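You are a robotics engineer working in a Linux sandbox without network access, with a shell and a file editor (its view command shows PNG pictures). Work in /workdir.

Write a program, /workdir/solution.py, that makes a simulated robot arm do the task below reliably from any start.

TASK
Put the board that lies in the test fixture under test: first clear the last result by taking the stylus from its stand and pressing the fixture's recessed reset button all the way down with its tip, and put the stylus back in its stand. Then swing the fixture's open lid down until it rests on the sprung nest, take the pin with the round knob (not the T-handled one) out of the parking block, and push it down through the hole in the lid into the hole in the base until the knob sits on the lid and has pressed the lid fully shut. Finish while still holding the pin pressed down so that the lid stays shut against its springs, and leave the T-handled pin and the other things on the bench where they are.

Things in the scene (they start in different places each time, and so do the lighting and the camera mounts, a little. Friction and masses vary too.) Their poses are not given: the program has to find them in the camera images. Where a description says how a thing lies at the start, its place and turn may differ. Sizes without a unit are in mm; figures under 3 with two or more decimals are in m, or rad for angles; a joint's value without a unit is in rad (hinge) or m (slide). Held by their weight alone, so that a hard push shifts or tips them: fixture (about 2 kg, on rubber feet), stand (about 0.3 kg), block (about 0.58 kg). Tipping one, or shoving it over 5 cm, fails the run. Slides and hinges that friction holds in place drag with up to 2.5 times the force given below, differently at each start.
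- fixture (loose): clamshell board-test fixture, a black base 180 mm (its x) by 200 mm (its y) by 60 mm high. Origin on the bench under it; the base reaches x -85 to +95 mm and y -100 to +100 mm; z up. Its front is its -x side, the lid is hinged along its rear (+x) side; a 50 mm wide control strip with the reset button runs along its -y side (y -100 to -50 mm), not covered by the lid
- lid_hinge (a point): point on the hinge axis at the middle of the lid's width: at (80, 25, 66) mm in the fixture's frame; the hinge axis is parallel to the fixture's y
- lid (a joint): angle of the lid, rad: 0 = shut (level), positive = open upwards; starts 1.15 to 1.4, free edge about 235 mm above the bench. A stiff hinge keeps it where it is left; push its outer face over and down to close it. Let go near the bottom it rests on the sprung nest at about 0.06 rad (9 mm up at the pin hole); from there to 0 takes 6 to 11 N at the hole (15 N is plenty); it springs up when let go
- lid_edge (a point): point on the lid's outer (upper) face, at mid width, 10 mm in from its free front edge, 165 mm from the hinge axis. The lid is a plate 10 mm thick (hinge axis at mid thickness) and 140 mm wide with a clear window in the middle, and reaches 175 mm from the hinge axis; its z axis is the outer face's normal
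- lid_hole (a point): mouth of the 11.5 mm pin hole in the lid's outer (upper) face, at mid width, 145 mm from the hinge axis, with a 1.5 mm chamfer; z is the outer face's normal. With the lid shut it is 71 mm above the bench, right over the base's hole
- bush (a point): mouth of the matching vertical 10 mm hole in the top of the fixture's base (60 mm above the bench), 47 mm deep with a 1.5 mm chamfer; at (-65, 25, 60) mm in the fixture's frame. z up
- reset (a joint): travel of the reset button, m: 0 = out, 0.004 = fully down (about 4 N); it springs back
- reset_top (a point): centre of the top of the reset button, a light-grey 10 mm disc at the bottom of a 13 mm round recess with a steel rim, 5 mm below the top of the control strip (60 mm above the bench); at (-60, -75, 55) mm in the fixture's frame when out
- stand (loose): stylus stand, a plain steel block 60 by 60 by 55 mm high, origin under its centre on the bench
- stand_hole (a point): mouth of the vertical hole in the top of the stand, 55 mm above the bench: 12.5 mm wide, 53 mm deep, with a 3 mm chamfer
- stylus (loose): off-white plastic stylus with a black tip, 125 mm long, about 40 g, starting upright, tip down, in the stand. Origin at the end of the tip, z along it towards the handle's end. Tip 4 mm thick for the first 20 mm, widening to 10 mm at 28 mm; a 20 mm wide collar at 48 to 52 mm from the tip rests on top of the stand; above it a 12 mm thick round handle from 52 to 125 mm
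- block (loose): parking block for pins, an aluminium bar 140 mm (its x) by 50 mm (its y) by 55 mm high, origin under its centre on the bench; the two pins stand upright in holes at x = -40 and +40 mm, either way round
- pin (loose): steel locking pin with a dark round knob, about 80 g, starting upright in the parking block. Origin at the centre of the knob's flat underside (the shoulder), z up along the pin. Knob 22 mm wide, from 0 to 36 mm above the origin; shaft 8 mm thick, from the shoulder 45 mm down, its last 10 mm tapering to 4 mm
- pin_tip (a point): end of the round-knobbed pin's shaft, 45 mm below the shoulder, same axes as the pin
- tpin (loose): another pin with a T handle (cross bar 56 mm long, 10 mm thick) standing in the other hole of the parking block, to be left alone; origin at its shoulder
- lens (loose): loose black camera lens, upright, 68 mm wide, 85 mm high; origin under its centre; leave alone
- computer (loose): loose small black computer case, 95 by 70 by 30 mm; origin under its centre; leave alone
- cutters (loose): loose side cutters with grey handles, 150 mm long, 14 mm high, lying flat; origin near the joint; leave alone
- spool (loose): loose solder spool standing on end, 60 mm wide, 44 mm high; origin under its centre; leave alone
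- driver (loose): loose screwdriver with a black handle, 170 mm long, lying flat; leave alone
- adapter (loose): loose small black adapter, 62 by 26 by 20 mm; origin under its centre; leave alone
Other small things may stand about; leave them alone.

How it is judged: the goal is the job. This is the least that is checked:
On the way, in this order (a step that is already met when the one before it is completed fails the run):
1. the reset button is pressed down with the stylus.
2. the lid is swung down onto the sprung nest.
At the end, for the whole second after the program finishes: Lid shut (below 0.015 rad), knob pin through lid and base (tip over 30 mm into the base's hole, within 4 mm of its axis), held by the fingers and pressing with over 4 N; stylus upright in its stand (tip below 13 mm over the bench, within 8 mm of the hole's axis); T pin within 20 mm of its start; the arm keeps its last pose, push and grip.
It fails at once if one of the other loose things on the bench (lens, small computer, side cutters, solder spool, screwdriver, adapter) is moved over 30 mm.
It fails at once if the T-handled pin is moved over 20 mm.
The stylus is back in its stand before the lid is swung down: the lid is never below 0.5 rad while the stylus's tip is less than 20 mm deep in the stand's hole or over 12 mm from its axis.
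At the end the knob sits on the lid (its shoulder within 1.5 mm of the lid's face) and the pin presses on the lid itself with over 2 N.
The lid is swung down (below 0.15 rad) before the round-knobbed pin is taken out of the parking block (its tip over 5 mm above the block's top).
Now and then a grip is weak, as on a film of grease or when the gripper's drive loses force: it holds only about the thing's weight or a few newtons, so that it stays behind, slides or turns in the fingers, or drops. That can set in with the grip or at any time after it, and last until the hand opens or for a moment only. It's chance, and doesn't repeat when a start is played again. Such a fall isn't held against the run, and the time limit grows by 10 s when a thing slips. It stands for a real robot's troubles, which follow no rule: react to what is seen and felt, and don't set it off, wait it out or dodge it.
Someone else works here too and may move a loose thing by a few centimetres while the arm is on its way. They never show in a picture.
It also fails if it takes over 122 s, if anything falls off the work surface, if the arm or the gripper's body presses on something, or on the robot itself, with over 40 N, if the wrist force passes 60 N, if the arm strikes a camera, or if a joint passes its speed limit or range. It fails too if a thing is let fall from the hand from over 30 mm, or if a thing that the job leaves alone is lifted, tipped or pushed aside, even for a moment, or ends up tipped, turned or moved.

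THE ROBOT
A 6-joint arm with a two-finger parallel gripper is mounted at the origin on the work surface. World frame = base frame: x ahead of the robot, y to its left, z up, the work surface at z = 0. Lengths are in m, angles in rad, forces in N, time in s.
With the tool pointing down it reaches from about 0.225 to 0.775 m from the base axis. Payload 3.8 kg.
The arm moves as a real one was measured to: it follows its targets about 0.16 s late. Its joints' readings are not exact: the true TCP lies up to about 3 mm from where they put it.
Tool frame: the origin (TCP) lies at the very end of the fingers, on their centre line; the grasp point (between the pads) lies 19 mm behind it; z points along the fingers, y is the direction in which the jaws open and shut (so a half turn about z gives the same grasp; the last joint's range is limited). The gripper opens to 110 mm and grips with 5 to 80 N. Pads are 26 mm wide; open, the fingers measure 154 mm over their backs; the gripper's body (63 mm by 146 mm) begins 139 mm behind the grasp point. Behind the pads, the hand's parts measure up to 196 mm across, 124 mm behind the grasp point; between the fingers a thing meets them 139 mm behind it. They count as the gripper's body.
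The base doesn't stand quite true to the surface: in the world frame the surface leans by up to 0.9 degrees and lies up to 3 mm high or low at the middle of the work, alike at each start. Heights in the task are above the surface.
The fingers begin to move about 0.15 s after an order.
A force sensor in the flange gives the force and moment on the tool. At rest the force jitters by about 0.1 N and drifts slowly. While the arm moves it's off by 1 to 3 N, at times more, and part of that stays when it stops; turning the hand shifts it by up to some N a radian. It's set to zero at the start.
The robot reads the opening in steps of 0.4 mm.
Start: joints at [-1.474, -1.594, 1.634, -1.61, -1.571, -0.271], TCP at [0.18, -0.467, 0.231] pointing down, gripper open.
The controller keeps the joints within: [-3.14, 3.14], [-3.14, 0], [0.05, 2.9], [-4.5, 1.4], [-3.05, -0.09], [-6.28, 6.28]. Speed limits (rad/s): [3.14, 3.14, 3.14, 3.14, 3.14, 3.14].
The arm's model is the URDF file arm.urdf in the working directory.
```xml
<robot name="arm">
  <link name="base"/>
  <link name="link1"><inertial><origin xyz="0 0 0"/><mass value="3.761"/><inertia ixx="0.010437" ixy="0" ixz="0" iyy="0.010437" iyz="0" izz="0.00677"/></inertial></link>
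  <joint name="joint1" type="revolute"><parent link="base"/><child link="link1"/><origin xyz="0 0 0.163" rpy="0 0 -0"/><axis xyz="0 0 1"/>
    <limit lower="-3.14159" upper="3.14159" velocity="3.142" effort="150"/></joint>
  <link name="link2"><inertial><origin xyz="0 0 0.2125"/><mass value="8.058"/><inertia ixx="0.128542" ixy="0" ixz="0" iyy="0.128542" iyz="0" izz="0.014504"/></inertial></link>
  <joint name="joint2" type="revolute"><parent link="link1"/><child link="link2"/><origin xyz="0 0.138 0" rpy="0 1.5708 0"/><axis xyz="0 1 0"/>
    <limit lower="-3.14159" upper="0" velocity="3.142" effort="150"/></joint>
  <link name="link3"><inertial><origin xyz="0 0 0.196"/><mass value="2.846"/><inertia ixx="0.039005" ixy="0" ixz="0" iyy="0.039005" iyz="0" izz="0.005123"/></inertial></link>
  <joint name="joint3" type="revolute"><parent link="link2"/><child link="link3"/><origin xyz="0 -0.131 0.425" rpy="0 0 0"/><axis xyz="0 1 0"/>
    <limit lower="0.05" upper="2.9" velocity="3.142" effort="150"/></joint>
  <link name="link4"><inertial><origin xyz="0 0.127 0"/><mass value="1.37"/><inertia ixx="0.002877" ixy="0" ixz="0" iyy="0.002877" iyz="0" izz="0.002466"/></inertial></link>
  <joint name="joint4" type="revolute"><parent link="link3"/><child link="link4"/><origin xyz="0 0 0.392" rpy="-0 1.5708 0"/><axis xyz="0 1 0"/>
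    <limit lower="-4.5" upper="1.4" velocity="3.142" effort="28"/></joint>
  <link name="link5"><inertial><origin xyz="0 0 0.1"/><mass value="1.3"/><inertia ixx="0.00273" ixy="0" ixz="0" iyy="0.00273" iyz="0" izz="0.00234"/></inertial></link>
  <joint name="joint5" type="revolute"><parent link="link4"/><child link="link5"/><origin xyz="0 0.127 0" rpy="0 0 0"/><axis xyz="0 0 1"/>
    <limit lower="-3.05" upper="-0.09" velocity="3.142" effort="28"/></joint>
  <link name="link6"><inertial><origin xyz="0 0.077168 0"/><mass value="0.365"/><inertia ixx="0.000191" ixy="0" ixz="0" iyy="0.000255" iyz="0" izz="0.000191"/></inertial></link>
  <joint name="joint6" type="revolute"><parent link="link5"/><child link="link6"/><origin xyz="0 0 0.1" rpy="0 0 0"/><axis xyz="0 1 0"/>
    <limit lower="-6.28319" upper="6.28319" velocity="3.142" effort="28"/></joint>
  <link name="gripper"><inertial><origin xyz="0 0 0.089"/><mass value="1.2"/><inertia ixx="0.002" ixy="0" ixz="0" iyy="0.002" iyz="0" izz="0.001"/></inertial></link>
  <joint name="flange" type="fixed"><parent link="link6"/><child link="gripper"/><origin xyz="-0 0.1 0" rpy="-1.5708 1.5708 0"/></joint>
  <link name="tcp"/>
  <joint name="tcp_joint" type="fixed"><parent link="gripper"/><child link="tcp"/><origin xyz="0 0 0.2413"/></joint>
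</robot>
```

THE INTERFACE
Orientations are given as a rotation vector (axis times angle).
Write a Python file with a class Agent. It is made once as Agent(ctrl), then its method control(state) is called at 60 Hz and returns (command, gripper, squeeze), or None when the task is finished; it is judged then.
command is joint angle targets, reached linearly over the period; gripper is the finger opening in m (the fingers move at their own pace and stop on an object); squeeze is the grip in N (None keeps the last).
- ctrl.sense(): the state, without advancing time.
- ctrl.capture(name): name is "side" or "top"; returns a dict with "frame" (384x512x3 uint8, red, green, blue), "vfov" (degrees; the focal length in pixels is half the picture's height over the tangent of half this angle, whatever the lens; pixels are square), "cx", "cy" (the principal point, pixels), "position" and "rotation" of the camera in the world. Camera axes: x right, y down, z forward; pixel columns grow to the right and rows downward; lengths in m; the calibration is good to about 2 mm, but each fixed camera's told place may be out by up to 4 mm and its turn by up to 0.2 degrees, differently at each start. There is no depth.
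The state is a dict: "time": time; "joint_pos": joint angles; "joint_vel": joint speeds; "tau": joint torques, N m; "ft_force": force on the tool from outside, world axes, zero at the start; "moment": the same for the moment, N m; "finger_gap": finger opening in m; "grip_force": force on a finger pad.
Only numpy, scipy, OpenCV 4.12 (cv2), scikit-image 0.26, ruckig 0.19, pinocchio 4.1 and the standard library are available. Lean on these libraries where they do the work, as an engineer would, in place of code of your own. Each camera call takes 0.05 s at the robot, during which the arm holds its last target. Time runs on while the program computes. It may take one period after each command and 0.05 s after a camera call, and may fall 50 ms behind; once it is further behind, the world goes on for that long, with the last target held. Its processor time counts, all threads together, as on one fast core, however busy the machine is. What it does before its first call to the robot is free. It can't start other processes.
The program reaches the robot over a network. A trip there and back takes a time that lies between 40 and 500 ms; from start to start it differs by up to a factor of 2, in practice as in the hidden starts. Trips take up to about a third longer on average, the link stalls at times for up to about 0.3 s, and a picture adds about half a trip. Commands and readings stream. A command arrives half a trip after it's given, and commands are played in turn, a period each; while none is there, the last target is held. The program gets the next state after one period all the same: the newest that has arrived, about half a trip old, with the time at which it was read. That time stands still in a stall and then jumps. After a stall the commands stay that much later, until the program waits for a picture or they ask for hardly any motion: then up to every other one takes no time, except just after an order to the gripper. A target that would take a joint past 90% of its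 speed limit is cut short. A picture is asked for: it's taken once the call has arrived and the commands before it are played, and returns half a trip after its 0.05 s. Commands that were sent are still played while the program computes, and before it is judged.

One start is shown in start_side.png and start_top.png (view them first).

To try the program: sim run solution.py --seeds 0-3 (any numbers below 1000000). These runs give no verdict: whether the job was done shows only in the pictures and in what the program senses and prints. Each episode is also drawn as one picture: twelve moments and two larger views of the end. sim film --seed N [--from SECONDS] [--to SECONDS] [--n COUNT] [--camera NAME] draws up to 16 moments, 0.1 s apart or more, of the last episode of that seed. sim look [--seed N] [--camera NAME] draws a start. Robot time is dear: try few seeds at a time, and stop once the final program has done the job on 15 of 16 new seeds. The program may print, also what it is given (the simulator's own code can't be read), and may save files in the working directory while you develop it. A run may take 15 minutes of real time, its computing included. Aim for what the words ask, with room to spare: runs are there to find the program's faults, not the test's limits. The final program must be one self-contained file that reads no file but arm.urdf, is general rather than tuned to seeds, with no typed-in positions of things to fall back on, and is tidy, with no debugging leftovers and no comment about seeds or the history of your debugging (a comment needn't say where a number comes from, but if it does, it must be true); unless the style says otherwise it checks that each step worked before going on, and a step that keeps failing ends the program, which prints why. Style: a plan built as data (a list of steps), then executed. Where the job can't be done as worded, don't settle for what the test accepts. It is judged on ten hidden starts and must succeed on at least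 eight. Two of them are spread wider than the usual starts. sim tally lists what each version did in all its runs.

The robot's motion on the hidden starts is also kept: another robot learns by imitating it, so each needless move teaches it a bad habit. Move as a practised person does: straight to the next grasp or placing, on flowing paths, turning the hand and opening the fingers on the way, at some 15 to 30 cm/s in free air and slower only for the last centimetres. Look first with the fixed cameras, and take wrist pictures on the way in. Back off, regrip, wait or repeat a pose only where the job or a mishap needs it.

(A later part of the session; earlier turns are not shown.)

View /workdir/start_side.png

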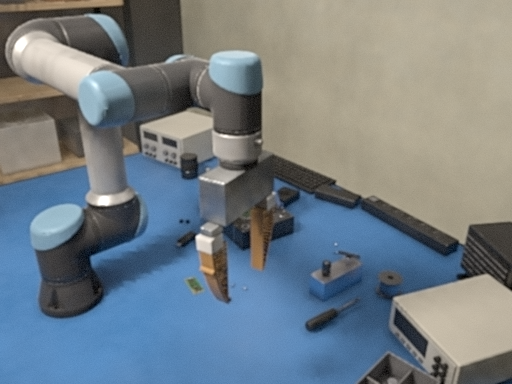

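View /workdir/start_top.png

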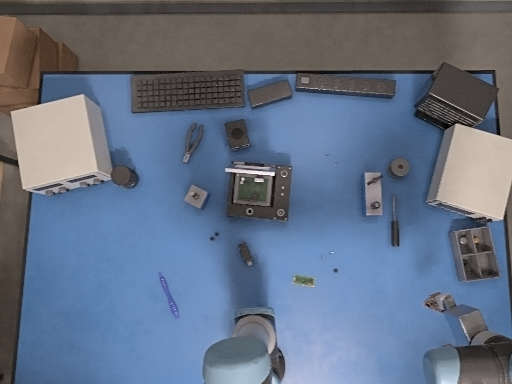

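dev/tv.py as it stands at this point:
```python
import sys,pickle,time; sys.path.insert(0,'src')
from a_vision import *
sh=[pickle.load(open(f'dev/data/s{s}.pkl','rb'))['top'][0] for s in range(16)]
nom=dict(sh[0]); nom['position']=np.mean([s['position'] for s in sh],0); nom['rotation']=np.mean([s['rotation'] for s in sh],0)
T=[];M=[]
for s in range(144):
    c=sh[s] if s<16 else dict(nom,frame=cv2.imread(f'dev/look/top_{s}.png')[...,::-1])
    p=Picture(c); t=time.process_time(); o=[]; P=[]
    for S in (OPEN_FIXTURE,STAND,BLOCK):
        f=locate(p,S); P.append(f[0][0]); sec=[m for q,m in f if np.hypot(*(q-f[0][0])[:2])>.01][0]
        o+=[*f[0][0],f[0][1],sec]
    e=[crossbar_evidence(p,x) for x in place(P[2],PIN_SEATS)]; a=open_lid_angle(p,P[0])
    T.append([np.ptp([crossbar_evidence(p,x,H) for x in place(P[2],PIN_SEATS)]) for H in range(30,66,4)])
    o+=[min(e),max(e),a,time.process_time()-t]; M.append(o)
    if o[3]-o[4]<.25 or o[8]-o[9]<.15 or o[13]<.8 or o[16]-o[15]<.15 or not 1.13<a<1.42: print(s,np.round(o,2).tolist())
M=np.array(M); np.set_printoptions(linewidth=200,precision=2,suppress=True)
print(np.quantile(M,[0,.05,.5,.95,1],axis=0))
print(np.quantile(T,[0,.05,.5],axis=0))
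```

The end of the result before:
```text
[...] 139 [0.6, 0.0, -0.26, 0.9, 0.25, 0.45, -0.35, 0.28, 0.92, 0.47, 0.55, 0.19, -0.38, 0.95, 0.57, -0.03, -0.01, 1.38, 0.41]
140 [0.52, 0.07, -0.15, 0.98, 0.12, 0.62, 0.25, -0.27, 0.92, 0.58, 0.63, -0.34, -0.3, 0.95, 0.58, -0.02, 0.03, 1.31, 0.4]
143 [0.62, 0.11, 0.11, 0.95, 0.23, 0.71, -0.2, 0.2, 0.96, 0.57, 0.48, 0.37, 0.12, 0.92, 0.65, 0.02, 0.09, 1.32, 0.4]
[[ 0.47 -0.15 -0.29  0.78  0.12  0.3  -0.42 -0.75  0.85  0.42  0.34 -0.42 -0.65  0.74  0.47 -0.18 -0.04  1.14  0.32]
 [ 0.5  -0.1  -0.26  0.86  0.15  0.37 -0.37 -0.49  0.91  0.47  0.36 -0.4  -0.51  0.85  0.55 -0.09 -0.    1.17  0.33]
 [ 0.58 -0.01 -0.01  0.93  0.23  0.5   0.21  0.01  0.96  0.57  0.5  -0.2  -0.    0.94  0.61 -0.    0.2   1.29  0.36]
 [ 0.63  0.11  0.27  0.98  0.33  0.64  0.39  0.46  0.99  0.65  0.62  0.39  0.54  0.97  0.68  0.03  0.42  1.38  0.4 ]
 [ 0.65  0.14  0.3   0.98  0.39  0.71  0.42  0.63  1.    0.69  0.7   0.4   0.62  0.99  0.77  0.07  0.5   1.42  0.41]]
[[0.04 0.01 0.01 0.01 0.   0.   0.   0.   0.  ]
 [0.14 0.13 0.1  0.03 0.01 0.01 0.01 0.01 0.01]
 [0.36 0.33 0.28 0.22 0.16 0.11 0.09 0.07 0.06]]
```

```bash
cd /workdir; sed -i 's/H=43/H=28/' src/a_vision.py; sed -i 's/range(30,66,4)/range(20,36,2)/' dev/tv.py; python3 dev/tv.py | tail -22
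cat > src/b_arm.py <<'E'


# ---------------------------------------------------------------- the arm

FAST = 0.28
TURN_SPEED = 1.4


def pointing_down(yaw):
    """Tool orientation with the fingers down and the pads' width along the heading yaw."""
    return Rotation.from_euler("xz", [np.pi, yaw])


@dataclass
class Leg:
    """A straight piece of a path; the next piece sets in when `blend` metres of it are left."""
    point: np.ndarray
    turn: Rotation = None
    speed: float = FAST
    blend: float = 0.0


def progress(length, speed):
    """Share of a smooth rest-to-rest move that is done after each period."""
    task = ruckig.InputParameter(1)
    task.current_position, task.target_position = [0.0], [length]
    task.max_velocity, task.max_acceleration, task.max_jerk = [speed], [0.9], [6.0]
    path = ruckig.Trajectory(1)
    ruckig.Ruckig(1).calculate(task, path)
    times = np.arange(PERIOD, path.duration, PERIOD)
    return np.array([path.at_time(t)[0][0] / length for t in times] + [1.0])


class Arm:
    """Kinematics, the targets being sent and the recent readings."""

    def __init__(self):
        self.model = pinocchio.buildModelFromUrdf("arm.urdf")
        self.data = self.model.createData()
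        self.tcp = self.model.getFrameId("tcp")
        self.joints = self.point = self.turn = self.state = None
        self.opening, self.squeeze = 110 * MM, 20.0
        self.readings = deque(maxlen=600)

    def forward(self, joints):
        pinocchio.framesForwardKinematics(self.model, self.data, joints)
        frame = self.data.oMf[self.tcp]
        return frame.translation.copy(), frame.rotation.copy()

    def inverse(self, point, turn):
        joints, wanted = self.joints.copy(), turn.as_matrix()
        for _ in range(40):
            at, rotation = self.forward(joints)
            error = np.concatenate([point - at, pinocchio.log3(wanted @ rotation.T)])
            if np.abs(error).max() < 1e-6:
                return joints
            jacobian = pinocchio.computeFrameJacobian(self.model, self.data, joints, self.tcp,
                                                      pinocchio.LOCAL_WORLD_ALIGNED)
            change = np.linalg.solve(jacobian, error)
            joints = np.clip(joints + change * min(1, 0.4 / np.abs(change).max()),
                             self.model.lowerPositionLimit + 0.05, self.model.upperPositionLimit - 0.05)
        raise StepFailed(f"{np.round(point, 3)} is out of reach")

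    def update(self, state):
        at, rotation = self.forward(np.asarray(state["joint_pos"]))
        if self.state is None:
            self.joints, self.point, self.turn = np.array(state["joint_pos"]), at, Rotation.from_matrix(rotation)
        if self.state is None or state["time"] > self.state["time"]:
            self.readings.append(np.concatenate([at, state["ft_force"]]))
        self.state = state

    def recent(self, count):
        return np.mean([self.readings[-i] for i in range(1, min(count, len(self.readings)) + 1)], axis=0)

    def position(self):
        return self.recent(1)[:3]

    def force(self, count=3):
        return self.recent(count)[3:]

    def aim(self, point, turn=None):
        turn = self.turn if turn is None else turn
        self.joints = self.inverse(point, turn)
        self.point, self.turn = np.array(point), turn

    def move(self, *legs, until=None):
        """Follow the legs as one flowing path; returns whether `until` cut it short."""
        point, turn, start, pieces = self.point, self.turn, 0, []
        for leg in legs:
            goal_turn = turn if leg.turn is None else leg.turn
            shift, spin = leg.point - point, (goal_turn * turn.inv()).as_rotvec()
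            length = max(np.linalg.norm(shift), np.linalg.norm(spin) * leg.speed / TURN_SPEED, 1e-5)
            done = progress(length, leg.speed)
            pieces.append((start, done, shift, spin))
            start += np.argmax((1 - done) * length <= leg.blend) + 1
            point, turn = leg.point, goal_turn
        ticks = np.arange(max(begin + len(done) for begin, done, _, _ in pieces))
        points, turns = self.point, self.turn
        for begin, done, shift, spin in pieces:
            share = np.interp(ticks, begin + np.arange(len(done)), done, left=0)[:, None]
            points, turns = points + share * shift, Rotation.from_rotvec(share * spin) * turns
        for tick in ticks:
            if until and until():
                return True
            self.aim(points[tick], turns[tick])
            yield
        return False

    def hold(self, seconds, until=None):
        for _ in range(round(seconds / PERIOD)):
            if until and until():
                return True
            yield
        return False
E
cat > dev/log.py <<'E'


import pickle, time as _time
class _Ctrl:
    def __init__(s, c, log): s.c, s.log = c, log
    def sense(s): return s.c.sense()
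    def capture(s, n):
        r = s.c.capture(n); st = s.c.sense(); s.log['pics'].append((st['time'], n, r, st)); return r
_Agent = Agent
class Agent(_Agent):
    def __init__(s, ctrl):
        s._log = {'pics': [], 'rows': []}
        super().__init__(_Ctrl(ctrl, s._log))
    def control(s, st):
        r = None
        try:
            r = super().control(st)
        finally:
            a = s.arm
            s._log['rows'].append([st['time'], *a.point, *a.position(), *st['ft_force'], *st['moment'], st['finger_gap'], st['grip_force'], a.opening])
            if r is None:
                k = '%.5f' % s._log['pics'][0][2]['position'][0]
                pickle.dump(s._log, open(f'/workdir/dev/data/r_{k}.pkl', 'wb')); print('KEY', k)
        return r
E
cat > dev/exp1.py <<'E'

class Agent:
    def __init__(s, ctrl): s.c=ctrl; s.arm=Arm(); s.g=s.run()
    def control(s, st):
        s.arm.update(st)
        try: next(s.g)
        except StopIteration: return None
        return s.arm.joints, s.arm.opening, s.arm.squeeze
    def look(s):
        yield from s.arm.hold(.3)
        s.c.capture('side'); return Picture(s.c.capture('top'))
    def run(s):
        a=s.arm; say=lambda *x: print(round(a.state['time'],2),*[np.round(v,4) if not isinstance(v,str) else v for v in x])
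        p=Picture(s.c.capture('top'))
        F,S,B=[locate(p,x)[0][0] for x in (OPEN_FIXTURE,STAND,BLOCK)]; ang=open_lid_angle(p,F)
        seat=min(place(B,PIN_SEATS),key=lambda x:crossbar_evidence(p,x))
        say(F,S,B,ang,a.turn.as_matrix())
        base=0 if a.turn.as_matrix()[0,0]>0 else np.pi
        D=pointing_down(base); X=np.array([1.,0,0]); at=lambda p,z:np.array([p[0],p[1],z])
        a.opening=.045
        yield from a.move(Leg(at(S,.27)-.12*X,D,blend=.1),Leg(at(S,.16)-.12*X))
        p=yield from s.look(); say('stand',*fit_edges(p,STAND.edges,S))
        yield from a.move(Leg(at(S,.15),blend=.02),Leg(at(S,.069),speed=.1))
        yield from s.look()
        a.opening=0; a.squeeze=15
        yield from a.hold(1.5)
        yield from a.move(Leg(at(S,.19),speed=.15))
        yield from s.look()
        R=place(F,RESET_RIM)
        yield from a.move(Leg(at(R,.16)-.09*X))
        p=yield from s.look(); S2,m=fit_edges(p,STAND.edges,S); say('stand',S2,m,'fix',*fit_edges(p,OPEN_FIXTURE.edges,F))
        d=S2[1]-S[1]; d+=np.sign(d)*.001*(abs(d)>.0005); R[1]-=d
        yield from a.move(Leg(at(R,.15),blend=.01),Leg(at(R,.133),speed=.1)); yield from a.hold(.6); f0=a.force(10)
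        yield from a.move(Leg(at(R,.10),speed=.006),until=lambda:a.force()[2]-f0[2]>8); say('press',a.position())
        yield from s.look()
        yield from a.move(Leg(at(R,.16),speed=.1,blend=.01),Leg(at(R,.16)-.03*X,blend=.03),Leg(at(S,.15),blend=.01),Leg(at(S,.069),speed=.04))
        a.opening=.045; yield from a.hold(.8)
        L=lambda t,r=.155,ab=0: place(F,lid_point(t,r,ab)+[.01,0,0])-[0,d,0]
        yield from a.move(Leg(at(S,.27),blend=.1),Leg(at(L(ang,ab=.015),.27),pointing_down(base+F[2]),blend=.01),Leg(L(ang,ab=.015),speed=.1))
        yield from s.look()
        f0=a.force(10)
        yield from a.move(*[Leg(L(t),speed=.06,blend=.004) for t in np.linspace(ang,.15,10)],Leg(L(.03),speed=.01),until=lambda:np.linalg.norm(a.force()-f0)>20)
        yield from s.look()
        yield from a.move(Leg(at(a.point,.15),blend=.04),Leg(at(seat,.15)-.14*X,pointing_down(base+B[2])))
        p=yield from s.look(); say('block',*fit_edges(p,BLOCK.edges,B),'fix',*fit_edges(p,SHUT_FIXTURE.edges,F))
        seat[1]-=d
        yield from a.move(Leg(at(seat,.13),blend=.01),Leg(at(seat,.065),speed=.1)); yield from a.hold(.5)
        a.opening=0; a.squeeze=30
        yield from a.hold(1.5)
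        H=place(F,LID_HOLE)
        yield from a.move(Leg(at(seat,.18),speed=.15,blend=.02),Leg(at(H,.16)-.09*X))
        p=yield from s.look(); B2,m=fit_edges(p,BLOCK.edges,B); F,m2=fit_edges(p,SHUT_FIXTURE.edges,F); say('block',B2,m,'fix',F,m2)
        H=place(F,LID_HOLE); H[1]-=d
        yield from a.move(Leg(at(H,.15),blend=.01),Leg(at(H,.142),speed=.1)); yield from a.hold(.6); f0=a.force(10)
        yield from a.move(Leg(at(H,.095),speed=.015,blend=.001),Leg(at(H,.07),speed=.006),until=lambda:a.force()[2]-f0[2]>16); say('press',a.position())
        yield from a.hold(1)
        yield from s.look()
E
cat > dev/run.sh <<'E'
#!/bin/bash
# usage: run.sh program seeds  -> runs it with logging and files the logs by seed
cd /workdir; cat $1 $3 dev/log.py > dev/logged.py
sim run dev/logged.py --seeds $2 | tee dev/out.txt | grep -v -e KEY -e printed:
awk '/^seed/{s=$2+0} /KEY/{print "mv dev/data/r_"$2".pkl dev/data/run"s".pkl"}' dev/out.txt | sh
cat dev/out.txt >> dev/all_out.txt
E
cat > dev/plot.py <<'E'
import sys,pickle,numpy as np,cv2
L=pickle.load(open(f'/workdir/dev/data/run{sys.argv[1]}.pkl','rb')); r=np.array(L['rows'])
t0,t1=(float(sys.argv[2]),float(sys.argv[3])) if len(sys.argv)>2 else (0,r[-1,0])
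r=r[(r[:,0]>=t0)&(r[:,0]<=t1)]; W,H=1800,250; out=[]
for name,cols in [('z cmd,meas mm',r[:,[3,6]]*1e3),('xy meas-end mm',(r[:,4:6]-r[-1,4:6])*1e3),('F xyz=rgb',r[:,7:10]),('M',r[:,10:13]),('gap mm,grip',r[:,13:15]*[1e3,1])]:
    im=np.full((H,W,3),255,np.uint8); lo,hi=cols.min(),cols.max()+1e-6
    X=lambda t:70+(t-t0)/(t1-t0)*(W-80); Y=lambda v:H-20-(v-lo)/(hi-lo)*(H-35)
    for v in np.linspace(lo,hi,6): cv2.line(im,(70,int(Y(v))),(W,int(Y(v))),(225,)*3); cv2.putText(im,'%.2f'%v,(2,int(Y(v))+4),0,.45,(0,0,0))
    st=1 if t1-t0<30 else 2
    for t in np.arange(np.ceil(t0),t1,st): cv2.line(im,(int(X(t)),0),(int(X(t)),H),(225,)*3); cv2.putText(im,'%g'%t,(int(X(t)),H-4),0,.45,(0,0,0))
    for c,col in zip(cols.T,[(0,0,255),(0,150,0),(255,0,0)]): cv2.polylines(im,[np.c_[X(r[:,0]),Y(c)].astype(np.int32)],False,col,1,cv2.LINE_AA)
    cv2.putText(im,name,(80,14),0,.5,(0,0,0)); out.append(im)
cv2.imwrite('/workdir/dev/p.png',np.vstack(out))
E
cat > dev/pics.py <<'E'
import sys,pickle,numpy as np,cv2
L=pickle.load(open(f'/workdir/dev/data/run{sys.argv[1]}.pkl','rb')); cam=sys.argv[2]; o=[]
for t,n,c,st in L['pics']:
    if n==cam:
        a=cv2.resize(c['frame'][90:330,70:450,::-1],None,fx=1.75,fy=1.75,interpolation=cv2.INTER_CUBIC); cv2.putText(a,'%.1f'%t,(5,20),0,.6,(0,255,255),2); o.append(a)
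while len(o)%3: o.append(o[0]*0)
cv2.imwrite(f'/workdir/dev/{cam}.png',np.vstack([np.hstack(o[i:i+3]) for i in range(0,len(o),3)]))
E
chmod +x dev/run.sh; cat src/a_vision.py src/b_arm.py dev/exp1.py > dev/e.py; time dev/run.sh dev/e.py 6; python3 dev/plot.py 6; python3 dev/pics.py 6 top; python3 dev/pics.py 6 side
```

```text
0 [0.58, -0.07, -0.28, 0.92, 0.21, 0.45, -0.36, -0.22, 0.99, 0.6, 0.6, 0.24, 0.03, 0.87, 0.61, 0.01, 0.12, 1.36, 0.43]
10 [0.53, -0.03, -0.2, 0.89, 0.36, 0.46, -0.29, -0.16, 0.98, 0.48, 0.59, 0.3, -0.03, 0.9, 0.55, 0.03, 0.14, 1.28, 0.37]
27 [0.55, 0.01, -0.11, 0.93, 0.27, 0.42, 0.29, -0.07, 0.95, 0.6, 0.5, -0.33, 0.43, 0.94, 0.66, -0.02, 0.03, 1.38, 0.39]
35 [0.64, 0.0, 0.27, 0.9, 0.31, 0.67, 0.21, 0.26, 0.9, 0.53, 0.54, -0.42, 0.32, 0.88, 0.59, 0.1, 0.24, 1.18, 0.38]
68 [0.52, 0.02, 0.1, 0.97, 0.21, 0.61, -0.27, 0.33, 0.96, 0.5, 0.42, 0.31, 0.58, 0.95, 0.6, 0.05, 0.39, 1.42, 0.37]
87 [0.57, -0.06, -0.0, 0.98, 0.21, 0.47, -0.36, 0.06, 0.98, 0.61, 0.58, 0.25, -0.52, 0.93, 0.57, 0.02, 0.16, 1.24, 0.4]
95 [0.56, 0.12, -0.1, 0.9, 0.15, 0.47, 0.37, 0.43, 0.89, 0.47, 0.58, -0.24, -0.01, 0.84, 0.56, 0.05, 0.07, 1.27, 0.38]
96 [0.59, -0.05, -0.01, 0.91, 0.22, 0.42, -0.29, 0.4, 0.97, 0.53, 0.38, 0.36, -0.3, 0.77, 0.5, -0.0, 0.49, 1.29, 0.37]
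101 [0.63, -0.09, 0.04, 0.92, 0.34, 0.49, 0.2, 0.12, 0.96, 0.59, 0.35, -0.4, -0.38, 0.74, 0.47, -0.0, 0.65, 1.22, 0.39]
105 [0.64, -0.01, -0.01, 0.97, 0.21, 0.5, -0.18, 0.37, 0.97, 0.55, 0.35, 0.39, 0.01, 0.84, 0.54, 0.05, 0.09, 1.27, 0.39]
115 [0.56, 0.01, 0.2, 0.95, 0.14, 0.57, -0.24, -0.19, 0.95, 0.55, 0.54, 0.35, 0.06, 0.87, 0.52, 0.06, 0.1, 1.16, 0.4]
[[ 0.47 -0.15 -0.29  0.78  0.12  0.3  -0.42 -0.75  0.85  0.42  0.34 -0.42 -0.65  0.74  0.47 -0.08  0.03  1.14  0.35]
 [ 0.5  -0.1  -0.26  0.86  0.15  0.37 -0.37 -0.49  0.91  0.47  0.36 -0.4  -0.51  0.85  0.55 -0.02  0.17  1.17  0.36]
 [ 0.58 -0.01 -0.01  0.93  0.23  0.5   0.21  0.01  0.96  0.57  0.5  -0.2  -0.    0.94  0.61  0.02  0.39  1.29  0.39]
 [ 0.63  0.11  0.27  0.98  0.33  0.64  0.39  0.46  0.99  0.65  0.62  0.39  0.54  0.97  0.68  0.06  0.57  1.38  0.42]
 [ 0.65  0.14  0.3   0.98  0.39  0.71  0.42  0.63  1.    0.69  0.7   0.4   0.62  0.99  0.77  0.11  0.67  1.42  0.43]]
[[0.   0.01 0.01 0.02 0.03 0.04 0.02 0.01]
 [0.1  0.12 0.14 0.14 0.14 0.14 0.13 0.13]
 [0.39 0.38 0.38 0.38 0.38 0.36 0.35 0.33]]
seed 6: ran (56.72 s, 0.52 s of it while the program computed)
  peaks (forces smoothed over 0.04 s; joint_speed as a share of its limit): {'wrist_N': 36.51, 'joint_speed': 0.39}
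    0.0 [ 0.5796  0.019  -0.0717] [0.4117 0.2736 0.3182] [ 0.5377 -0.2781 -0.2576] 1.4 [[-0.3595  0.9331 -0.    ]
     [ 0.9331  0.3595 -0.    ]
     [-0.     -0.     -1.    ]]
    4.42 stand [0.4117 0.2738 0.3241] 0.9607
    13.37 stand [0.412  0.2736 0.3172] 0.9703 fix [ 0.5797  0.0191 -0.0715] 0.9248
    19.53 press [ 0.5148 -0.0516  0.1136]
    38.61 block [ 0.5378 -0.2781 -0.2569] 0.91 fix [ 0.5792  0.0189 -0.0677] 0.957
    45.72 block [ 0.5376 -0.2782 -0.2474] 0.9245 fix [ 0.5792  0.019  -0.0671] 0.9492
    53.27 press [0.5171 0.0486 0.0849]
seed 6 drawn, picture: /workdir/pics/film_17_6.png
1 run

real	1m26.094s
user	0m0.049s
sys	0m0.009s
```

View /workdir/pics/film_17_6.png

View /workdir/dev/p.png

View /workdir/dev/top.png

View /workdir/dev/side.png

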